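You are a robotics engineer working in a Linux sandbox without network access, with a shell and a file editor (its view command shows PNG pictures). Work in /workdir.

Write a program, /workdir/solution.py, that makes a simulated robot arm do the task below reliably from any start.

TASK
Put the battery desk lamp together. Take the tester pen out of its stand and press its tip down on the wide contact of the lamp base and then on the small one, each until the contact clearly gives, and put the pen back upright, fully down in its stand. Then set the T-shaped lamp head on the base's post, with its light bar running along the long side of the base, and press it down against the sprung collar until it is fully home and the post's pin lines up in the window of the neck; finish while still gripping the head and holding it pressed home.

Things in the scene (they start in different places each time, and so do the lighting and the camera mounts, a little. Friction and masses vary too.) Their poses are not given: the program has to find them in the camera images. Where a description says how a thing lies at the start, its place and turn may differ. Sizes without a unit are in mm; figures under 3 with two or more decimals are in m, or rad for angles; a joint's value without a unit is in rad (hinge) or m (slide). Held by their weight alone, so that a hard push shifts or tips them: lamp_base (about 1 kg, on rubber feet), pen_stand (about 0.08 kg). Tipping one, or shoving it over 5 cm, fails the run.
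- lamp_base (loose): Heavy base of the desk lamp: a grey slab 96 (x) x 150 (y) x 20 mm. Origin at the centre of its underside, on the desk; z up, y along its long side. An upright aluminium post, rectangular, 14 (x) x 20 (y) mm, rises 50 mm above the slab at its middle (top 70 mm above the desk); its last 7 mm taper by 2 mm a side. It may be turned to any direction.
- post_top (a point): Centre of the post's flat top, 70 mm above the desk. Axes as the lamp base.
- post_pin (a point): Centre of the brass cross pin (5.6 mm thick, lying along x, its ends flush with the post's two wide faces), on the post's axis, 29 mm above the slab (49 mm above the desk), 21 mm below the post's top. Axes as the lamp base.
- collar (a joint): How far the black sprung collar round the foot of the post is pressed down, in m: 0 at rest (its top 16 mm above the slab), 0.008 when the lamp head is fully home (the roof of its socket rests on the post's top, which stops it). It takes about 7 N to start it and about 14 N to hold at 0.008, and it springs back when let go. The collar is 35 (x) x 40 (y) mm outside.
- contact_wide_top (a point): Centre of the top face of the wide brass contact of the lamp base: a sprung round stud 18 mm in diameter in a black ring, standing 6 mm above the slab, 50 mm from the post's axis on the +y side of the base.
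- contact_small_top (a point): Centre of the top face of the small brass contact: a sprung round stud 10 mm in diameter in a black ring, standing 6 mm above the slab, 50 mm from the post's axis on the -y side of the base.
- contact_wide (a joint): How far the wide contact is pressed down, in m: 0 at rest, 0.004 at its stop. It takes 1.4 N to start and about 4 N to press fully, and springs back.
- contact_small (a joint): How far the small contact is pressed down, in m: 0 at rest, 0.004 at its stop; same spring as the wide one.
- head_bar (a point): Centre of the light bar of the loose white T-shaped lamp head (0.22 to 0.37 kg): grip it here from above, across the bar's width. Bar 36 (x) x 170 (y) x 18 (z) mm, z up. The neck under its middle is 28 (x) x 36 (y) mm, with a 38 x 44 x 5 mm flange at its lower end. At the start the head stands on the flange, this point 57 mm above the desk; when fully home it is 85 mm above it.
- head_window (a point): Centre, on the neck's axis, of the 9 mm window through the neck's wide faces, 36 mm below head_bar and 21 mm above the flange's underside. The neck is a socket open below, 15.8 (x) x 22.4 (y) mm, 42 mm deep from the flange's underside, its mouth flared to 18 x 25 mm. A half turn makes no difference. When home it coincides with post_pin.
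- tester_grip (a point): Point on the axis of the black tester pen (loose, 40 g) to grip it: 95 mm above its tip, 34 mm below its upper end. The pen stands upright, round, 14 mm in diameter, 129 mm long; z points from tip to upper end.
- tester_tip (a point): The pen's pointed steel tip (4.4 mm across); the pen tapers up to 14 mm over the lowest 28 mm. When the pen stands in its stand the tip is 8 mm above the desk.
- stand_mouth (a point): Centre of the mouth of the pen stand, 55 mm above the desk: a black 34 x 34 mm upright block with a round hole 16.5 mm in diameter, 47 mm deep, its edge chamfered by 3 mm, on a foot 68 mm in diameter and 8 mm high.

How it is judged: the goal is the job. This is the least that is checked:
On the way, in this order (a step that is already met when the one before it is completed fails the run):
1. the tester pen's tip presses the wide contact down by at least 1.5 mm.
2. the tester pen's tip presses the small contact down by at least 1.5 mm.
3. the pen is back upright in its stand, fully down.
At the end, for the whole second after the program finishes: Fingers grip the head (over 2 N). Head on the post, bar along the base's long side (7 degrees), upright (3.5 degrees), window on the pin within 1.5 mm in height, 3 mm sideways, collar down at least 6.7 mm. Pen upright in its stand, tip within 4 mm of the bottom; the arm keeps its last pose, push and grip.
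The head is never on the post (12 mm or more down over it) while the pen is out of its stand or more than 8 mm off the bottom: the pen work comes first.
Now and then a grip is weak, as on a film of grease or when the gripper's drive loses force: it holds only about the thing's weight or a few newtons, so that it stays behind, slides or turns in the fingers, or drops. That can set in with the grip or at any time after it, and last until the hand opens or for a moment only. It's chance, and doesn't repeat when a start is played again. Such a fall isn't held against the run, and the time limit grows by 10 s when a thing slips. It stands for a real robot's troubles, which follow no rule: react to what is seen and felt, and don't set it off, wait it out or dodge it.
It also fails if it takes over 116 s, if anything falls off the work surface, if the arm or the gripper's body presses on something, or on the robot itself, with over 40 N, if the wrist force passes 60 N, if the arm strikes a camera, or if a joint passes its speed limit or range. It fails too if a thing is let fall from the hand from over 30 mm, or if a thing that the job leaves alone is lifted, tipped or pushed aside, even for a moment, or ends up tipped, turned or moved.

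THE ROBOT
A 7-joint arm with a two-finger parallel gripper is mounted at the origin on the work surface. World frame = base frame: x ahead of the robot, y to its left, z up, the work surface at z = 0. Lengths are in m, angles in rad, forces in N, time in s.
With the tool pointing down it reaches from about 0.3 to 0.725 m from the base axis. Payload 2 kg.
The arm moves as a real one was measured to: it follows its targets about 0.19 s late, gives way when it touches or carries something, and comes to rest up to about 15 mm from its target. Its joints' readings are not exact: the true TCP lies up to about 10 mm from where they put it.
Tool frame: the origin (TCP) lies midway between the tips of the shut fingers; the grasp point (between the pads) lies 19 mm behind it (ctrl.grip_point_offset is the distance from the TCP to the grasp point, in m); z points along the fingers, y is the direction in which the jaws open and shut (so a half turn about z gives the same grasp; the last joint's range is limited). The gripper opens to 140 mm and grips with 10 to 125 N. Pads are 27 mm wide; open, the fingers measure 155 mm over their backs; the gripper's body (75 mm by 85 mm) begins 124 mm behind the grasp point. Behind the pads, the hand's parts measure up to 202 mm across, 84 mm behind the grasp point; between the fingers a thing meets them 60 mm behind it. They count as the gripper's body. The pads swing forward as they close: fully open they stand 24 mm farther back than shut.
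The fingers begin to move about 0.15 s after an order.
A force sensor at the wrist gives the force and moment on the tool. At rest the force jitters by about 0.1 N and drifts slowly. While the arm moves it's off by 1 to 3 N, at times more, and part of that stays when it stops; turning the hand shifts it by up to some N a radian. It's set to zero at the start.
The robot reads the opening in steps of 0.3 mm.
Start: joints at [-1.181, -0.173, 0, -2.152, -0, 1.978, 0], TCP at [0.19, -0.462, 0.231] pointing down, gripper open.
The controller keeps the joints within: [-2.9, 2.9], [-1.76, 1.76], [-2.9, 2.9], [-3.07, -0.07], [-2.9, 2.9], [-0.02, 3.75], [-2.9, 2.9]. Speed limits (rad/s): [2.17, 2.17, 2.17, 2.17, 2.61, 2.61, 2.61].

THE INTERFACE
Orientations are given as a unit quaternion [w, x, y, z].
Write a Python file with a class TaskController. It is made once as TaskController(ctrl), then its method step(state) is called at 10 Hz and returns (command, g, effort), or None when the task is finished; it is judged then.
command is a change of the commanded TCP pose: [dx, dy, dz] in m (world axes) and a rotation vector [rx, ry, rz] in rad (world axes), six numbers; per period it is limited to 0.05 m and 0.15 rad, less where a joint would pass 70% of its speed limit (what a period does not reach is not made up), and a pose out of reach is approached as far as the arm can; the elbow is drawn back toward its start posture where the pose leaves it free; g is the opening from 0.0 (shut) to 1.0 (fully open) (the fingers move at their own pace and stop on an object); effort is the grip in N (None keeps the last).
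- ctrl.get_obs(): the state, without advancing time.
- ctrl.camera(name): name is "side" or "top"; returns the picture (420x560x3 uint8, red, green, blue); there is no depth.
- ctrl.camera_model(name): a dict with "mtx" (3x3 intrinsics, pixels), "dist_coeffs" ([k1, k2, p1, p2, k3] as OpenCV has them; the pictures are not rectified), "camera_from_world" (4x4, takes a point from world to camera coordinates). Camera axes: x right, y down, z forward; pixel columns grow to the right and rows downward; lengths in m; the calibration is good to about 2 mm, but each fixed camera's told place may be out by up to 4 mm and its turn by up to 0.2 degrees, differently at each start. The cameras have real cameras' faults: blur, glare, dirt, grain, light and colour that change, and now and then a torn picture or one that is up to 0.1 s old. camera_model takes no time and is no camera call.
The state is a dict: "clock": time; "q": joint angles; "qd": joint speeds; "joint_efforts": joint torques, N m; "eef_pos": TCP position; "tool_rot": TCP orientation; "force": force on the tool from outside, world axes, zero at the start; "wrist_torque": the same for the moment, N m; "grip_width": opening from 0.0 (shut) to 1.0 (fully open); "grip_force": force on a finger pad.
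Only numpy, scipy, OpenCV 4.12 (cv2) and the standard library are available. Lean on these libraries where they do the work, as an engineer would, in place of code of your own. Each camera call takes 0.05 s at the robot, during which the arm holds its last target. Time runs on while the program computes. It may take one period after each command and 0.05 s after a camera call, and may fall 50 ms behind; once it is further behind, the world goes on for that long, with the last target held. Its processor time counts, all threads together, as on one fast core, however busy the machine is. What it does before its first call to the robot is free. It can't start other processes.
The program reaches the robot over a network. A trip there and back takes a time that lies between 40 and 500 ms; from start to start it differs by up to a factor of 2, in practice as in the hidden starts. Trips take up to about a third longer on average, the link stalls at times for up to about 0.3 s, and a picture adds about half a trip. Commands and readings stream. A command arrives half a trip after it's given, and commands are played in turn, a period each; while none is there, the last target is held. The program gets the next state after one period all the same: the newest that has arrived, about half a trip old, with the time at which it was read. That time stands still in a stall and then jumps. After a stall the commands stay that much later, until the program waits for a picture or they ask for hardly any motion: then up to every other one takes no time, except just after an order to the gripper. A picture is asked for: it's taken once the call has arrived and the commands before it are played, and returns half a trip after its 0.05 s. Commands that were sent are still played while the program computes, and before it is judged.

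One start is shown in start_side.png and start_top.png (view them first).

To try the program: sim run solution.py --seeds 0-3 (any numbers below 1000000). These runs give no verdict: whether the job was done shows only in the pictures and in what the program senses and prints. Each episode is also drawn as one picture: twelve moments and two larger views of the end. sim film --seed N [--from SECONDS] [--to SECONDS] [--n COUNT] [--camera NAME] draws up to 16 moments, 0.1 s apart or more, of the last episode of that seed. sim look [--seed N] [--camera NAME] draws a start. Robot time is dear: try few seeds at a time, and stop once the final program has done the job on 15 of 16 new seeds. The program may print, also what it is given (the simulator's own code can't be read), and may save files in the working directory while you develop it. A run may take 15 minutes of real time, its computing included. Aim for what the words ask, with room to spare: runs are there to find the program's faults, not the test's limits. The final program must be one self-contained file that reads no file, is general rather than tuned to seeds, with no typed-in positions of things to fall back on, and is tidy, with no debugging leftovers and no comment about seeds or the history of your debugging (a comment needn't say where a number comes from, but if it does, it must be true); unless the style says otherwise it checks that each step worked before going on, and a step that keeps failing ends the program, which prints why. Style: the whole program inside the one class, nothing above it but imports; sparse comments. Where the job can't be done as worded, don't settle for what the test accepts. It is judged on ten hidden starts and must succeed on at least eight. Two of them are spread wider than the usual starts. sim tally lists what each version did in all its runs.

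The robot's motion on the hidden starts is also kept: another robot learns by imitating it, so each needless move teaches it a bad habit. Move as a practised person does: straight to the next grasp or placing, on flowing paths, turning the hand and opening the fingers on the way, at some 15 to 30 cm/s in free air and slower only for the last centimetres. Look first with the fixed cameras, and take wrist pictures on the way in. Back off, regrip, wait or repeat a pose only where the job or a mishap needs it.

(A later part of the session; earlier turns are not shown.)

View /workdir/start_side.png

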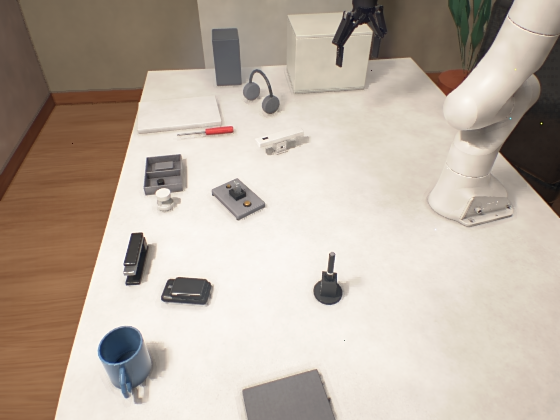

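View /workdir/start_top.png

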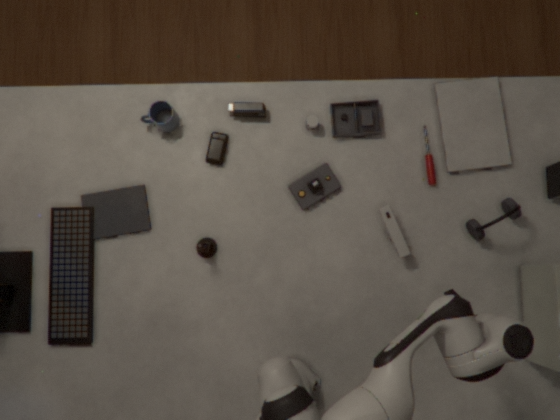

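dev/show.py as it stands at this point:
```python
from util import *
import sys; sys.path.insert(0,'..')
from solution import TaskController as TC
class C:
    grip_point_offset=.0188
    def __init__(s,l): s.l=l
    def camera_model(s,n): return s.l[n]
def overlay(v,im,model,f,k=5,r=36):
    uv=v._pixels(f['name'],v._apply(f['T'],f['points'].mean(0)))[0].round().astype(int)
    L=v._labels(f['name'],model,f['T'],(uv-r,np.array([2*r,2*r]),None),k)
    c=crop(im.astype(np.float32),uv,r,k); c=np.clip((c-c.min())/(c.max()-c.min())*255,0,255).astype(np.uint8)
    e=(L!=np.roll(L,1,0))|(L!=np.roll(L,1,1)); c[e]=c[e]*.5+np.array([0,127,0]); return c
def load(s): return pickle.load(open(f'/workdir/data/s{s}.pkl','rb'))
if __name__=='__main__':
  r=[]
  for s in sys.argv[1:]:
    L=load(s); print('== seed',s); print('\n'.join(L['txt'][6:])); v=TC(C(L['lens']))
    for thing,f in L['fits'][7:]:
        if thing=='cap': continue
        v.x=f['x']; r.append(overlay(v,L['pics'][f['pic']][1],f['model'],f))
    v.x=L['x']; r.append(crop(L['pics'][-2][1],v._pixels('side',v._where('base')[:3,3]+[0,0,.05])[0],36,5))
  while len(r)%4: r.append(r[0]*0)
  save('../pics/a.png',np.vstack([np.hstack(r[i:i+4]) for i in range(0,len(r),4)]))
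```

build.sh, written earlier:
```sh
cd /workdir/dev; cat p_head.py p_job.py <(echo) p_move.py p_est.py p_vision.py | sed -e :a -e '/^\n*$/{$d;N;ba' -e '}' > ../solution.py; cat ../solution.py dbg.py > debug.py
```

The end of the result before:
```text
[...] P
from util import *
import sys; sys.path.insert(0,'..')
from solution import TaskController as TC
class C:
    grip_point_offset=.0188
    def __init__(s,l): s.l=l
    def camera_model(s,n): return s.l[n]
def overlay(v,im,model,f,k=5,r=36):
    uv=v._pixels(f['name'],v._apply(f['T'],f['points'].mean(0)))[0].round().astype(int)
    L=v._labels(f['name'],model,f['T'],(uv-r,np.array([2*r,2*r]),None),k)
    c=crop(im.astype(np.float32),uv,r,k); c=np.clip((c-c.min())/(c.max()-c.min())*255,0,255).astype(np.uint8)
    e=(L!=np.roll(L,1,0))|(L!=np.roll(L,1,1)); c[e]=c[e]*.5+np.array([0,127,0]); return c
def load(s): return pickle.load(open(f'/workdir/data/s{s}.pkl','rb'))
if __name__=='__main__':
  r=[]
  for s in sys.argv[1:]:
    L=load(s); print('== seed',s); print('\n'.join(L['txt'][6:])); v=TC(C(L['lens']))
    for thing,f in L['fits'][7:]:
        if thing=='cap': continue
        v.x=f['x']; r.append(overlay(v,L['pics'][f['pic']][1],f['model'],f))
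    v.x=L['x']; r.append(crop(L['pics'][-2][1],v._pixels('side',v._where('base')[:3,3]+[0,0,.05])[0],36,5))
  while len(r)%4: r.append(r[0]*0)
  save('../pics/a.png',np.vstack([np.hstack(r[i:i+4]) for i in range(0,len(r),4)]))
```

```bash
cd /workdir/dev && cat t_held.py util.py ed.py build.sh; ls ../data | tr '\n' ' '; for s in 5 6 7 8 11 12 16 17 19 20 21; do python3 show.py $s 2>/dev/null | grep -E "seed|obs hand"; done
```

```bash
cd /workdir/dev && python3 show.py 21 | cut -c1-220; sim tally | tail -20
```

```text
from show import *
import time
np.set_printoptions(precision=1,suppress=True,linewidth=220)
cases=[(0,0),(.006,0),(-.01,0),(.015,0),(.03,0),(0,.1),(0,-.2),(.012,.3)]
print(cases)
for s in sys.argv[1:]:
    L=load(s); v=TC(C(L['lens']))
    for i in sorted({f['pic'] for th,f in L['fits'] if th=='held'}):
        n,im,v.state,x,P,v.holding,g,bd=L['pics'][i]; v.backdrop=bd.astype(np.float32); im=im.astype(np.float32); o=[]; T0=None
        for sl,ti in cases:
            v.x,v.P=x.copy(),P.copy(); v.slid=False
            v.gripped=np.linalg.inv(v._pose([0,0,sl],[0,ti,0]))@g
            ms=[]; of=v._fit
            def ff(*a,**k):
                f=TC._fit(v,*a,**k); ms.append(f['match'] if f else 0); return f
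            v._fit=ff; t=time.process_time(); ok=v._see_held(im); t=time.process_time()-t; del v._fit
            T=v._where('held')
            if T0 is None: T0=T; o.append('%s %d%d m%s %.0fms'%(v.holding,ok,v.slid,np.round(np.array(ms)*100).astype(int),t*1e3))
            else: e=v._between(T0,T); o.append('%d%d %s %4.1f/%3.1f'%(ok,v.slid,np.round(np.array(ms)*100).astype(int),np.linalg.norm(e[:3])*1e3,np.degrees(np.linalg.norm(e[3:]))))
        print(s,' | '.join(o))
import numpy as np, cv2, pickle, glob
def proj(cm,P):
    P=np.atleast_2d(P).astype(float); T=cm['camera_from_world']
    return cv2.projectPoints(P,cv2.Rodrigues(T[:3,:3])[0],T[:3,3],cm['mtx'],cm['dist_coeffs'])[0].reshape(-1,2)
def back(cm,uv,z):
    n=cv2.undistortPoints(np.array(uv,float).reshape(-1,1,2),cm['mtx'],cm['dist_coeffs']).reshape(-1,2)
    T=np.linalg.inv(cm['camera_from_world']); d=np.c_[n,np.ones(len(n))]@T[:3,:3].T
    return T[:3,3]+d*((z-T[2,3])/d[:,2])[:,None]
def crop(im,uv,r=40,k=6):
    p=cv2.getRectSubPix(im,(2*r,2*r),(round(uv[0])-.5,round(uv[1])-.5))
    return cv2.resize(p,None,fx=k,fy=k,interpolation=cv2.INTER_CUBIC)
def save(f,im): cv2.imwrite(f,np.ascontiguousarray(im[...,::-1]))
def edit(f,*pairs):
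    s=open(f).read()
    for a,b in pairs:
        if isinstance(a,tuple):
            i=s.index(a[0]); j=s.index(a[1],i) if a[1] else len(s); s=s[:i]+b+s[j:]
        else:
            assert a in s,a; s=s.replace(a,b)
    open(f,'w').write(s)
cd /workdir/dev; cat p_head.py p_job.py <(echo) p_move.py p_est.py p_vision.py | sed -e :a -e '/^\n*$/{$d;N;ba' -e '}' > ../solution.py; cat ../solution.py dbg.py > debug.py
allf.pkl cap_129225.pkl cap_166864.pkl cap_204418.pkl cap_239946.pkl cap_25273.pkl cap_263911.pkl cap_266384.pkl cap_304307.pkl cap_37852.pkl cap_381643.pkl cap_417520.pkl cap_44295.pkl cap_445724.pkl cap_45261.pkl cap_483153.pkl cap_484227.pkl cap_566521.pkl cap_582084.pkl cap_591195.pkl cap_615760.pkl cap_621098.pkl cap_663477.pkl cap_698080.pkl cap_768534.pkl cap_774462.pkl cap_826835.pkl cap_838003.pkl cap_853909.pkl exp1.pkl s0.pkl s1.pkl s10.pkl s11.pkl s12.pkl s13.pkl s14.pkl s15.pkl s16.pkl s17.pkl s18.pkl s19.pkl s2.pkl s20.pkl s21.pkl s3.pkl s4.pkl s5.pkl s6.pkl s7.pkl s8.pkl s9.pkl tags.txt == seed 5
5.2 obs hand side True m 0.94 r_mm [-2.58 -4.28] sig 1.23 sd [0.71 1.7 ]
26.7 obs hand side True m 0.94 r_mm [-0.45 -0.42] sig 0.22 sd [0.72 1.19]
== seed 6
4.3 obs hand side True m 0.95 r_mm [-4.02 -4.52] sig 1.44 sd [0.61 1.4 ]
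25.4 obs hand side True m 0.95 r_mm [-4.94  0.23] sig 2.03 sd [0.41 0.53]
== seed 7
5.8 obs hand side True m 0.91 r_mm [-5.48 -2.5 ] sig 1.50 sd [0.56 1.14]
25.3 obs hand side True m 0.96 r_mm [ 2.23 -0.21] sig 1.32 sd [0.58 0.85]
== seed 8
4.0 obs hand side True m 0.95 r_mm [-3.91 -5.06] sig 1.48 sd [0.72 1.49]
32.3 obs hand side True m 0.99 r_mm [-4.59 -0.7 ] sig 1.91 sd [0.28 0.43]
== seed 11
3.4 obs hand side True m 0.93 r_mm [-3.77 -2.09] sig 1.03 sd [0.51 1.24]
27.0 obs hand side True m 0.92 r_mm [-2.96  0.88] sig 1.09 sd [0.35 0.95]
== seed 12
6.1 obs hand side True m 0.95 r_mm [-7.06 -3.57] sig 1.64 sd [0.39 0.79]
36.3 obs hand side True m 0.89 r_mm [ 0.64 -1.37] sig 0.45 sd [0.62 1.92]
== seed 16
4.0 obs hand side True m 0.94 r_mm [-0.1  -5.06] sig 1.16 sd [0.6 1.4]
9.6 obs hand side True m 0.82 r_mm [-0.59 -4.89] sig 2.06 sd [0.91 1.72]
== seed 17
5.8 obs hand side True m 0.94 r_mm [-8.34 -4.97] sig 2.00 sd [0.51 0.55]
== seed 19
4.2 obs hand side True m 0.97 r_mm [-1.19 -4.74] sig 1.16 sd [0.37 0.82]
28.7 obs hand side True m 0.95 r_mm [-2.15  0.9 ] sig 0.78 sd [0.31 0.64]
== seed 20
4.0 obs hand side True m 0.94 r_mm [-1.55 -5.3 ] sig 1.19 sd [0.52 1.  ]
34.1 obs hand side True m 0.95 r_mm [ 1.5  -0.17] sig 0.74 sd [0.49 0.95]
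58.5 obs hand side True m 0.96 r_mm [-2.92 -1.67] sig 1.07 sd [0.29 0.43]
== seed 21
3.7 obs hand side True m 0.91 r_mm [-5.75 10.85] sig 3.48 sd [0.53 2.12]
36.3 obs hand side True m 0.88 r_mm [-0.25 13.28] sig 3.29 sd [0.79 3.15]
57.0 obs hand side True m 0.94 r_mm [-6.82 -7.86] sig 2.87 sd [0.37 0.88]
```

```text
== seed 21
0.6 obs cap top True m 0.89 r_mm [-4.25 -0.56] sig 0.82 sd [0.6  0.52]
3.7 obs hand side True m 0.91 r_mm [-5.75 10.85] sig 3.48 sd [0.53 2.12]
4.1 obs cap top True m 0.99 r_mm [-4.39 -4.77] sig 1.70 sd [0.23 0.19]
5.5 lower 1.4s False err [-0.98  0.12 -7.46 -4.66  2.68 -8.63] 
       159.5:0.1 159.4:-0.2 158.8:0.5 156.2:0.4 151.0:0.8 143.6:-0.0 134.6:0.2 124.7:-0.1 115.0:-0.5 106.0:-0.9 98.1:0.3 91.7:-0.4
6.0 grip pen 12.73 37.89 [ 0.69 -0.78 -0.18  1.55] held [-1.14  0.01 -0.27 -0.06  1.39  0.  ]
8.4 !!!!!! the pen has left the fingers
9.8 obs stand side True m 0.97 r_mm [-2.15 -0.36 -0.59] sig 0.23 sd [0.47 0.85 1.68]
13.6 obs stand side True m 0.97 r_mm [-0.16  0.14  0.59] sig 0.09 sd [0.41 0.81 1.2 ]
20.4 lower 2.5s True err [ -0.64   0.74 -14.98   5.96  -5.86   0.47] 
       33.0:-0.1 31.4:0.2 29.7:0.0 28.0:0.0 26.3:0.2 24.6:0.4 23.1:0.0 21.6:0.3 20.1:-0.3 18.6:0.1 17.0:0.1 16.5:3.0
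27.4 obs held side True m 0.91 r_mm [  3.8  -14.9   -1.48] sig 3.17 sd [0.55 1.26 1.52]
27.4 obs stand side True m 0.98 r_mm [-0.1   0.08 -0.15] sig 0.03 sd [0.41 0.84 1.08]
28.3 lower 0.9s True err [ -8.07  -1.35 -52.19 -20.52  23.76  12.21] 
       67.8:0.0 68.0:-0.1 68.0:0.4 67.9:-0.1 67.1:0.2 64.4:0.6 60.2:0.5 53.2:16.4
28.3 !!!!!! the pen caught on its stand
30.1 obs held side True m 0.91 r_mm [ 1.74 -1.15 -0.43] sig 1.32 sd [0.55 1.11 1.34]
30.1 obs stand side True m 0.97 r_mm [ 0.08 -0.62 -0.08] sig 0.06 sd [0.45 0.82 1.28]
32.1 lower 2.0s True err [  0.72   0.31  -4.95 -16.53  10.71   0.95] 
       53.4:-0.1 42.9:0.1 32.2:-0.9 23.3:-0.2 16.2:-0.2 11.2:-0.6 8.2:-0.5 6.5:0.1 6.2:0.5 6.1:1.7 6.0:2.3 5.9:3.1
36.3 obs hand side True m 0.88 r_mm [-0.25 13.28] sig 3.29 sd [0.79 3.15]
36.6 obs cap top True m 0.99 r_mm [-1.38  0.05] sig 0.40 sd [0.22 0.19]
37.9 lower 1.3s False err [  0.08  -0.72  -6.87 -21.98  12.38  17.41] 
       157.5:-0.4 157.4:0.1 156.7:0.1 153.5:0.5 148.5:0.1 142.2:-0.5 133.3:-0.4 124.1:0.3 115.5:0.2 105.6:-0.5 98.1:-0.7 91.1:-0.1
38.4 grip pen 12.73 35.92 [  0.58   0.77  -0.08 -15.96] held [  0.97  -0.01  -0.18   0.09 -14.56   0.  ]
41.4 obs held side True m 0.91 r_mm [-2.12 -1.45 -6.12] sig 1.96 sd [0.68 2.24 3.7 ]
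43.5 lower 2.1s True err [-1.    2.85 -5.81 16.72  1.3  -4.88] 
       39.2:-0.6 34.1:-0.2 31.1:-0.3 30.3:-0.1 29.8:0.4 28.6:0.1 26.7:1.1 25.7:2.1 25.1:2.6 24.3:3.3 23.5:3.6 22.8:5.7
43.5 felt 22.50 None [0.31] 0.17
45.5 obs held side True m 0.92 r_mm [ 1.56  1.57 -6.87] sig 1.76 sd [0.75 2.6  4.28]
47.6 lower 2.1s True err [ -0.58   0.89  -5.29  17.98   2.43 -12.57] 
       40.9:-0.9 35.9:-0.3 32.6:-0.2 30.8:-0.1 29.5:0.2 27.7:0.2 26.0:1.9 25.2:2.4 24.8:2.7 23.9:3.1 23.0:3.8 22.3:5.8
47.6 felt 22.50 None [-0.21] 0.13
50.5 obs held side True m 0.91 r_mm [ 4.35  2.67 -3.59] sig 2.00 sd [0.83 3.62 3.39]
50.5 obs stand side True m 0.97 r_mm [-0.93 -1.01  0.82] sig 0.19 sd [0.45 0.91 1.61]
52.4 lower 1.9s True err [-0.31  0.51 -7.21 -1.89 -0.77  5.46] 
       69.1:0.6 60.9:-0.1 52.2:-0.3 41.7:0.1 32.4:0.1 24.4:0.3 18.0:0.0 13.5:-0.3 10.9:-0.6 9.4:-0.5 8.3:1.9 8.2:2.7
57.0 obs hand side True m 0.94 r_mm [-6.82 -7.86] sig 2.87 sd [0.37 0.88]
58.0 lower 1.0s False err [ 2.17  2.27 -4.63  8.21  5.76 -0.96] 
       83.4:0.0 83.4:-0.1 83.3:-0.2 83.3:0.1 82.9:0.1 80.7:0.4 75.4:0.6 68.1:0.5 58.1:-0.5 49.5:-0.4 42.8:-0.3
58.5 grip head 34.81 35.82 [-0.06 -2.13 -0.88  9.65] held [ 1.22 -0.01 -0.65  0.05  9.52  0.  ]
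61.4 obs held side True m 0.64 r_mm [-1.88 -2.31 -0.49] sig 1.21 sd [0.75 0.97 0.71]
64.8 lower 3.4s True err [ 0.87 -0.47 -4.54 -2.28  3.67 12.23] 
       45.1:0.4 40.3:0.4 35.1:6.9 34.9:7.9 34.5:8.8 33.2:9.6 31.6:10.7 30.1:12.0 28.8:12.6 27.6:17.2 27.6:17.0 27.5:18.7
version 1, dev/cap.py: 4 runs, on seeds 0-3; peak wrist force 0 N, highest fall 0 mm, largest shift of a thing to be left alone 0 mm
version 2, dev/exp1.py: 1 runs, on seeds 0; peak wrist force 1 N, highest fall 0 mm, largest shift of a thing to be left alone 0 mm
version 3, dev/cap.py: 24 runs, on seeds 4-27; peak wrist force 0 N, highest fall 0 mm, largest shift of a thing to be left alone 0 mm
version 4, dev/debug.py: 1 runs, on seeds 0; peak wrist force 22 N, highest fall 0 mm, largest shift of a thing to be left alone 0 mm
version 5, dev/debug.py: 4 runs, on seeds 1-4; peak wrist force 22 N, highest fall 3 mm, largest shift of a thing to be left alone 0 mm
version 6, dev/debug.py: 4 runs, on seeds 5-8; peak wrist force 25 N, highest fall 0 mm, largest shift of a thing to be left alone 0 mm
version 7, dev/debug.py: 1 runs, on seeds 8; peak wrist force 23 N, highest fall 0 mm, largest shift of a thing to be left alone 0 mm
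version 8, dev/debug2.py: 4 runs, on seeds 9-12; peak wrist force 24 N, highest fall 81 mm, largest shift of a thing to be left alone 0 mm
version 9, dev/debug2.py: 6 runs, on seeds 13-18; peak wrist force 22 N, highest fall 89 mm, largest shift of a thing to be left alone 0 mm
version 10, dev/debug2.py: 3 runs, on seeds 19-21; peak wrist force 23 N, highest fall 69 mm, largest shift of a thing to be left alone 0 mm
The program as it stands hasn't run.
```

```bash
cd /workdir/dev && cat > t_fing.py <<'E'
from show import *
import time
np.set_printoptions(precision=1,suppress=True,linewidth=220)
r=[]
offs=[(0,0,0),(0,0,.008),(0,0,-.008),(0,.008,0),(0,-.008,0.004)]
for s in sys.argv[1:]:
    L=load(s); v=TC(C(L['lens']))
    for i,f0 in sorted({f['pic']:f for th,f in L['fits'] if th=='hand'}.items()):
        p=L['pics'][i]
        if len(p)<8: continue
        n,im,v.state,x,P,v.holding,g,bd=p; v.backdrop=bd.astype(np.float32); im=im.astype(np.float32); o=[]
        v.untested=[1] if v._width()<.058 else []
        for k,d in enumerate(offs):
            v.x,v.P=x.copy(),P.copy(); v.x[v.slot['drift']]+=d; got=[]
            v._observe=lambda th,f,*a,**k: got.append(f)
            t=time.process_time(); v._see_fingers(im); t=time.process_time()-t; f=got[0]
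            v.x=x.copy(); e=v._camera('side')[:2,:3]@(f['T']-v._where('hand'))[:3,3]*1e3
            o.append('%s %.2f'%(e,f['match']))
            if k==0:
                f['model']=v._fingers()[0]; r.append(overlay(v,im,f['model'],f,5,30))
        print(s,'pen ' if v.untested else 'head',' | '.join(o),'%.0fms'%(t*1e3))
while len(r)%6: r.append(r[0]*0)
save('../pics/a.png',np.vstack([np.hstack(r[i:i+6]) for i in range(0,len(r),6)]))
E
python3 t_fing.py 5 6 7 8 9 10 11 12 13 14 16 19 20 21
```

View /workdir/pics/a.png

```text
5 pen  [2.5 4.4] 0.95 | [2.1 5. ] 0.94 | [2.9 3.8] 0.94 | [1.9 4.9] 0.94 | [2.8 4. ] 0.94 21ms
Traceback (most recent call last):
  File "/workdir/dev/t_fing.py", line 17, in <module>
    v.x=x.copy(); e=v._camera('side')[:2,:3]@(f['T']-v._where('hand'))[:3,3]*1e3
                                              ~^^^^^
TypeError: 'NoneType' object is not subscriptable
```

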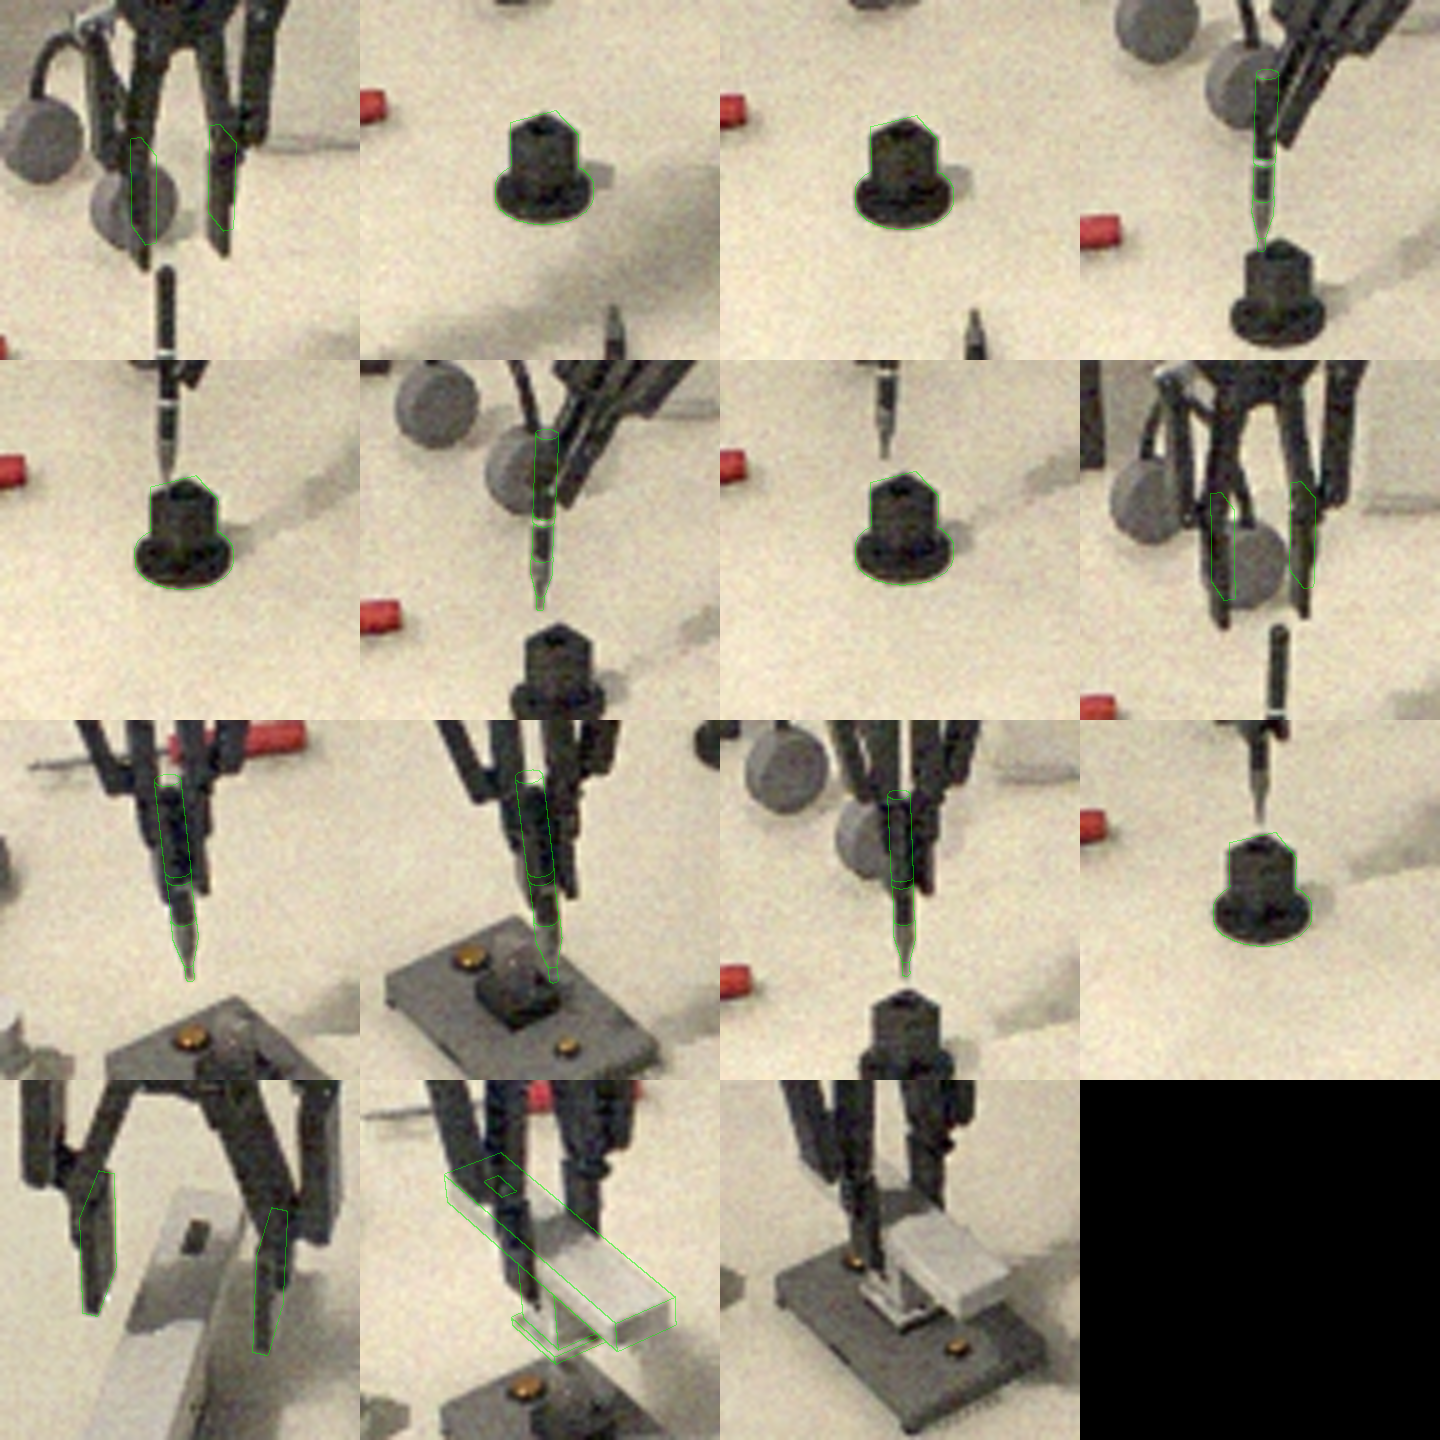

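```bash
cd /workdir/dev && python3 - <<'E'
from ed import edit
edit('t_fing.py',("            v.x=x.copy(); e=","            if f is None: o.append('NONE'); continue\n            v.x=x.copy(); e="),
("v.untested=[1] if v._width()<.058 else []","v.untested=[1] if v._width()<.058 else []; v.first={q[0]:q[1].astype(np.float32) for q in L['pics'][:2]}"))
E
python3 t_fing.py 5 6 7 8 9 10 11 12 13 14 16 19 20 21
```

```text
5 pen  [2.5 4.4] 0.95 | [2.1 5. ] 0.94 | [2.9 3.8] 0.94 | [1.9 4.9] 0.94 | [2.8 4. ] 0.94 25ms
5 head [0.4 0.4] 0.94 | [ 0.4 -0.6] 0.93 | NONE | NONE | [0.9 1.6] 0.94 25ms
6 pen  [4.  4.7] 0.95 | [3.9 5. ] 0.96 | [4.1 4.4] 0.95 | [4.  5.2] 0.95 | [4.2 4.5] 0.95 30ms
6 head [ 4.8 -0.1] 0.96 | [ 4.4 -1.5] 0.96 | [5.2 1.2] 0.95 | [ 4.3 -2. ] 0.95 | [5.2 0.9] 0.95 46ms
7 pen  [5.5 2.6] 0.91 | [5.2 2.1] 0.91 | [5.9 2.9] 0.92 | [5.2 2. ] 0.91 | [5.8 2.9] 0.91 34ms
7 head [-1.9  0.3] 0.96 | [-2.3  0.8] 0.96 | [-2.1 -0.2] 0.96 | [-1.9  0.8] 0.96 | [-1.9  0. ] 0.96 33ms
8 pen  [3.9 5.1] 0.95 | [3.8 5.7] 0.96 | [3.9 4.6] 0.95 | [4.1 5.9] 0.95 | [3.7 4.5] 0.95 35ms
8 head [4.6 0.7] 0.99 | [ 3.9 -0.7] 0.99 | [5.2 1.8] 0.99 | [ 3.8 -0.9] 0.99 | [5.  1.6] 0.99 46ms
9 pen  [0.2 4.2] 0.95 | [-0.1  5.2] 0.95 | [0.5 3.5] 0.95 | [-0.1  5.4] 0.95 | [0.4 3.6] 0.95 25ms
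9 pen  [0.8 1.1] 0.94 | [0.4 2.1] 0.94 | [0.9 0.4] 0.93 | [0.3 2.3] 0.94 | [0.9 0.5] 0.93 24ms
10 pen  [5.9 2.4] 0.96 | [4.9 1.4] 0.96 | [6.8 3.3] 0.95 | [4.7 1.2] 0.96 | [6.5 3.1] 0.95 21ms
11 pen  [3.8 2.1] 0.93 | [3.4 2.7] 0.93 | [4.2 1.3] 0.93 | [3.4 3.1] 0.93 | [4.2 1.6] 0.92 26ms
11 head [ 3.  -0.7] 0.92 | [ 2.5 -1.9] 0.93 | [3.4 0.3] 0.91 | [ 2.4 -2.1] 0.93 | [ 3.2 -0. ] 0.91 43ms
12 pen  [7.1 3.6] 0.95 | [7.2 2.7] 0.95 | [6.9 4.1] 0.95 | [7.3 2.8] 0.96 | [6.9 4. ] 0.95 33ms
12 head [-0.6  1.4] 0.89 | [-0.9  2.2] 0.90 | [-0.3  0.7] 0.87 | [-0.8  2.6] 0.88 | [-0.4  1.1] 0.87 43ms
13 head [2.2 7.8] 0.98 | [2.2 8.1] 0.97 | [2.1 7.4] 0.98 | [2.5 8.2] 0.97 | [2.1 7.4] 0.98 34ms
14 head [8.5 2.1] 0.94 | [8.4 1.1] 0.95 | [8.7 3.4] 0.92 | [8.4 0.7] 0.94 | [8.7 3. ] 0.92 52ms
16 head [0.1 5.1] 0.94 | [0.5 5.9] 0.94 | [-0.3  4.3] 0.94 | [0.8 6.1] 0.94 | [-0.3  4.5] 0.94 23ms
16 head [0.6 5. ] 0.82 | [0.8 5.3] 0.82 | [0.3 4.4] 0.80 | [1.1 5.1] 0.78 | [0.1 4.2] 0.82 39ms
19 pen  [1.2 4.7] 0.97 | [1.2 5.5] 0.98 | [1.1 4. ] 0.97 | [1.3 5.5] 0.97 | [1.  4.1] 0.97 21ms
19 head [ 2.2 -0.9] 0.95 | [ 2.1 -2.1] 0.95 | [2.3 0.4] 0.92 | [ 2.1 -2.5] 0.96 | [2.2 0.1] 0.93 42ms
20 pen  [1.6 5.3] 0.94 | [1.9 6.2] 0.95 | [1.2 4.2] 0.94 | [2.  6.6] 0.95 | [1.3 4.5] 0.94 29ms
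20 pen  [-1.5  0.2] 0.95 | [-1.3  1. ] 0.94 | [-1.9 -1.1] 0.95 | [-1.1  1.3] 0.95 | [-1.8 -0.5] 0.95 39ms
20 head [2.9 1.7] 0.96 | [3.3 0.9] 0.96 | [2.6 2.2] 0.96 | [3.4 0.7] 0.96 | [2.7 2.1] 0.96 44ms
21 pen  [  5.8 -10.9] 0.91 | [  5.6 -10. ] 0.91 | [  5.7 -10. ] 0.89 | [ 5.4 -8.2] 0.90 | [  5.9 -11.1] 0.90 50ms
21 pen  [  0.2 -13.3] 0.88 | [-1.4  7.2] 0.92 | [-1.3  5.8] 0.92 | [-1.4  7.4] 0.92 | [-1.2  6. ] 0.91 33ms
21 head [6.8 7.9] 0.94 | [7.1 6.5] 0.94 | [6.7 8.8] 0.94 | [7.1 6.2] 0.94 | [6.7 8.8] 0.95 46ms
```

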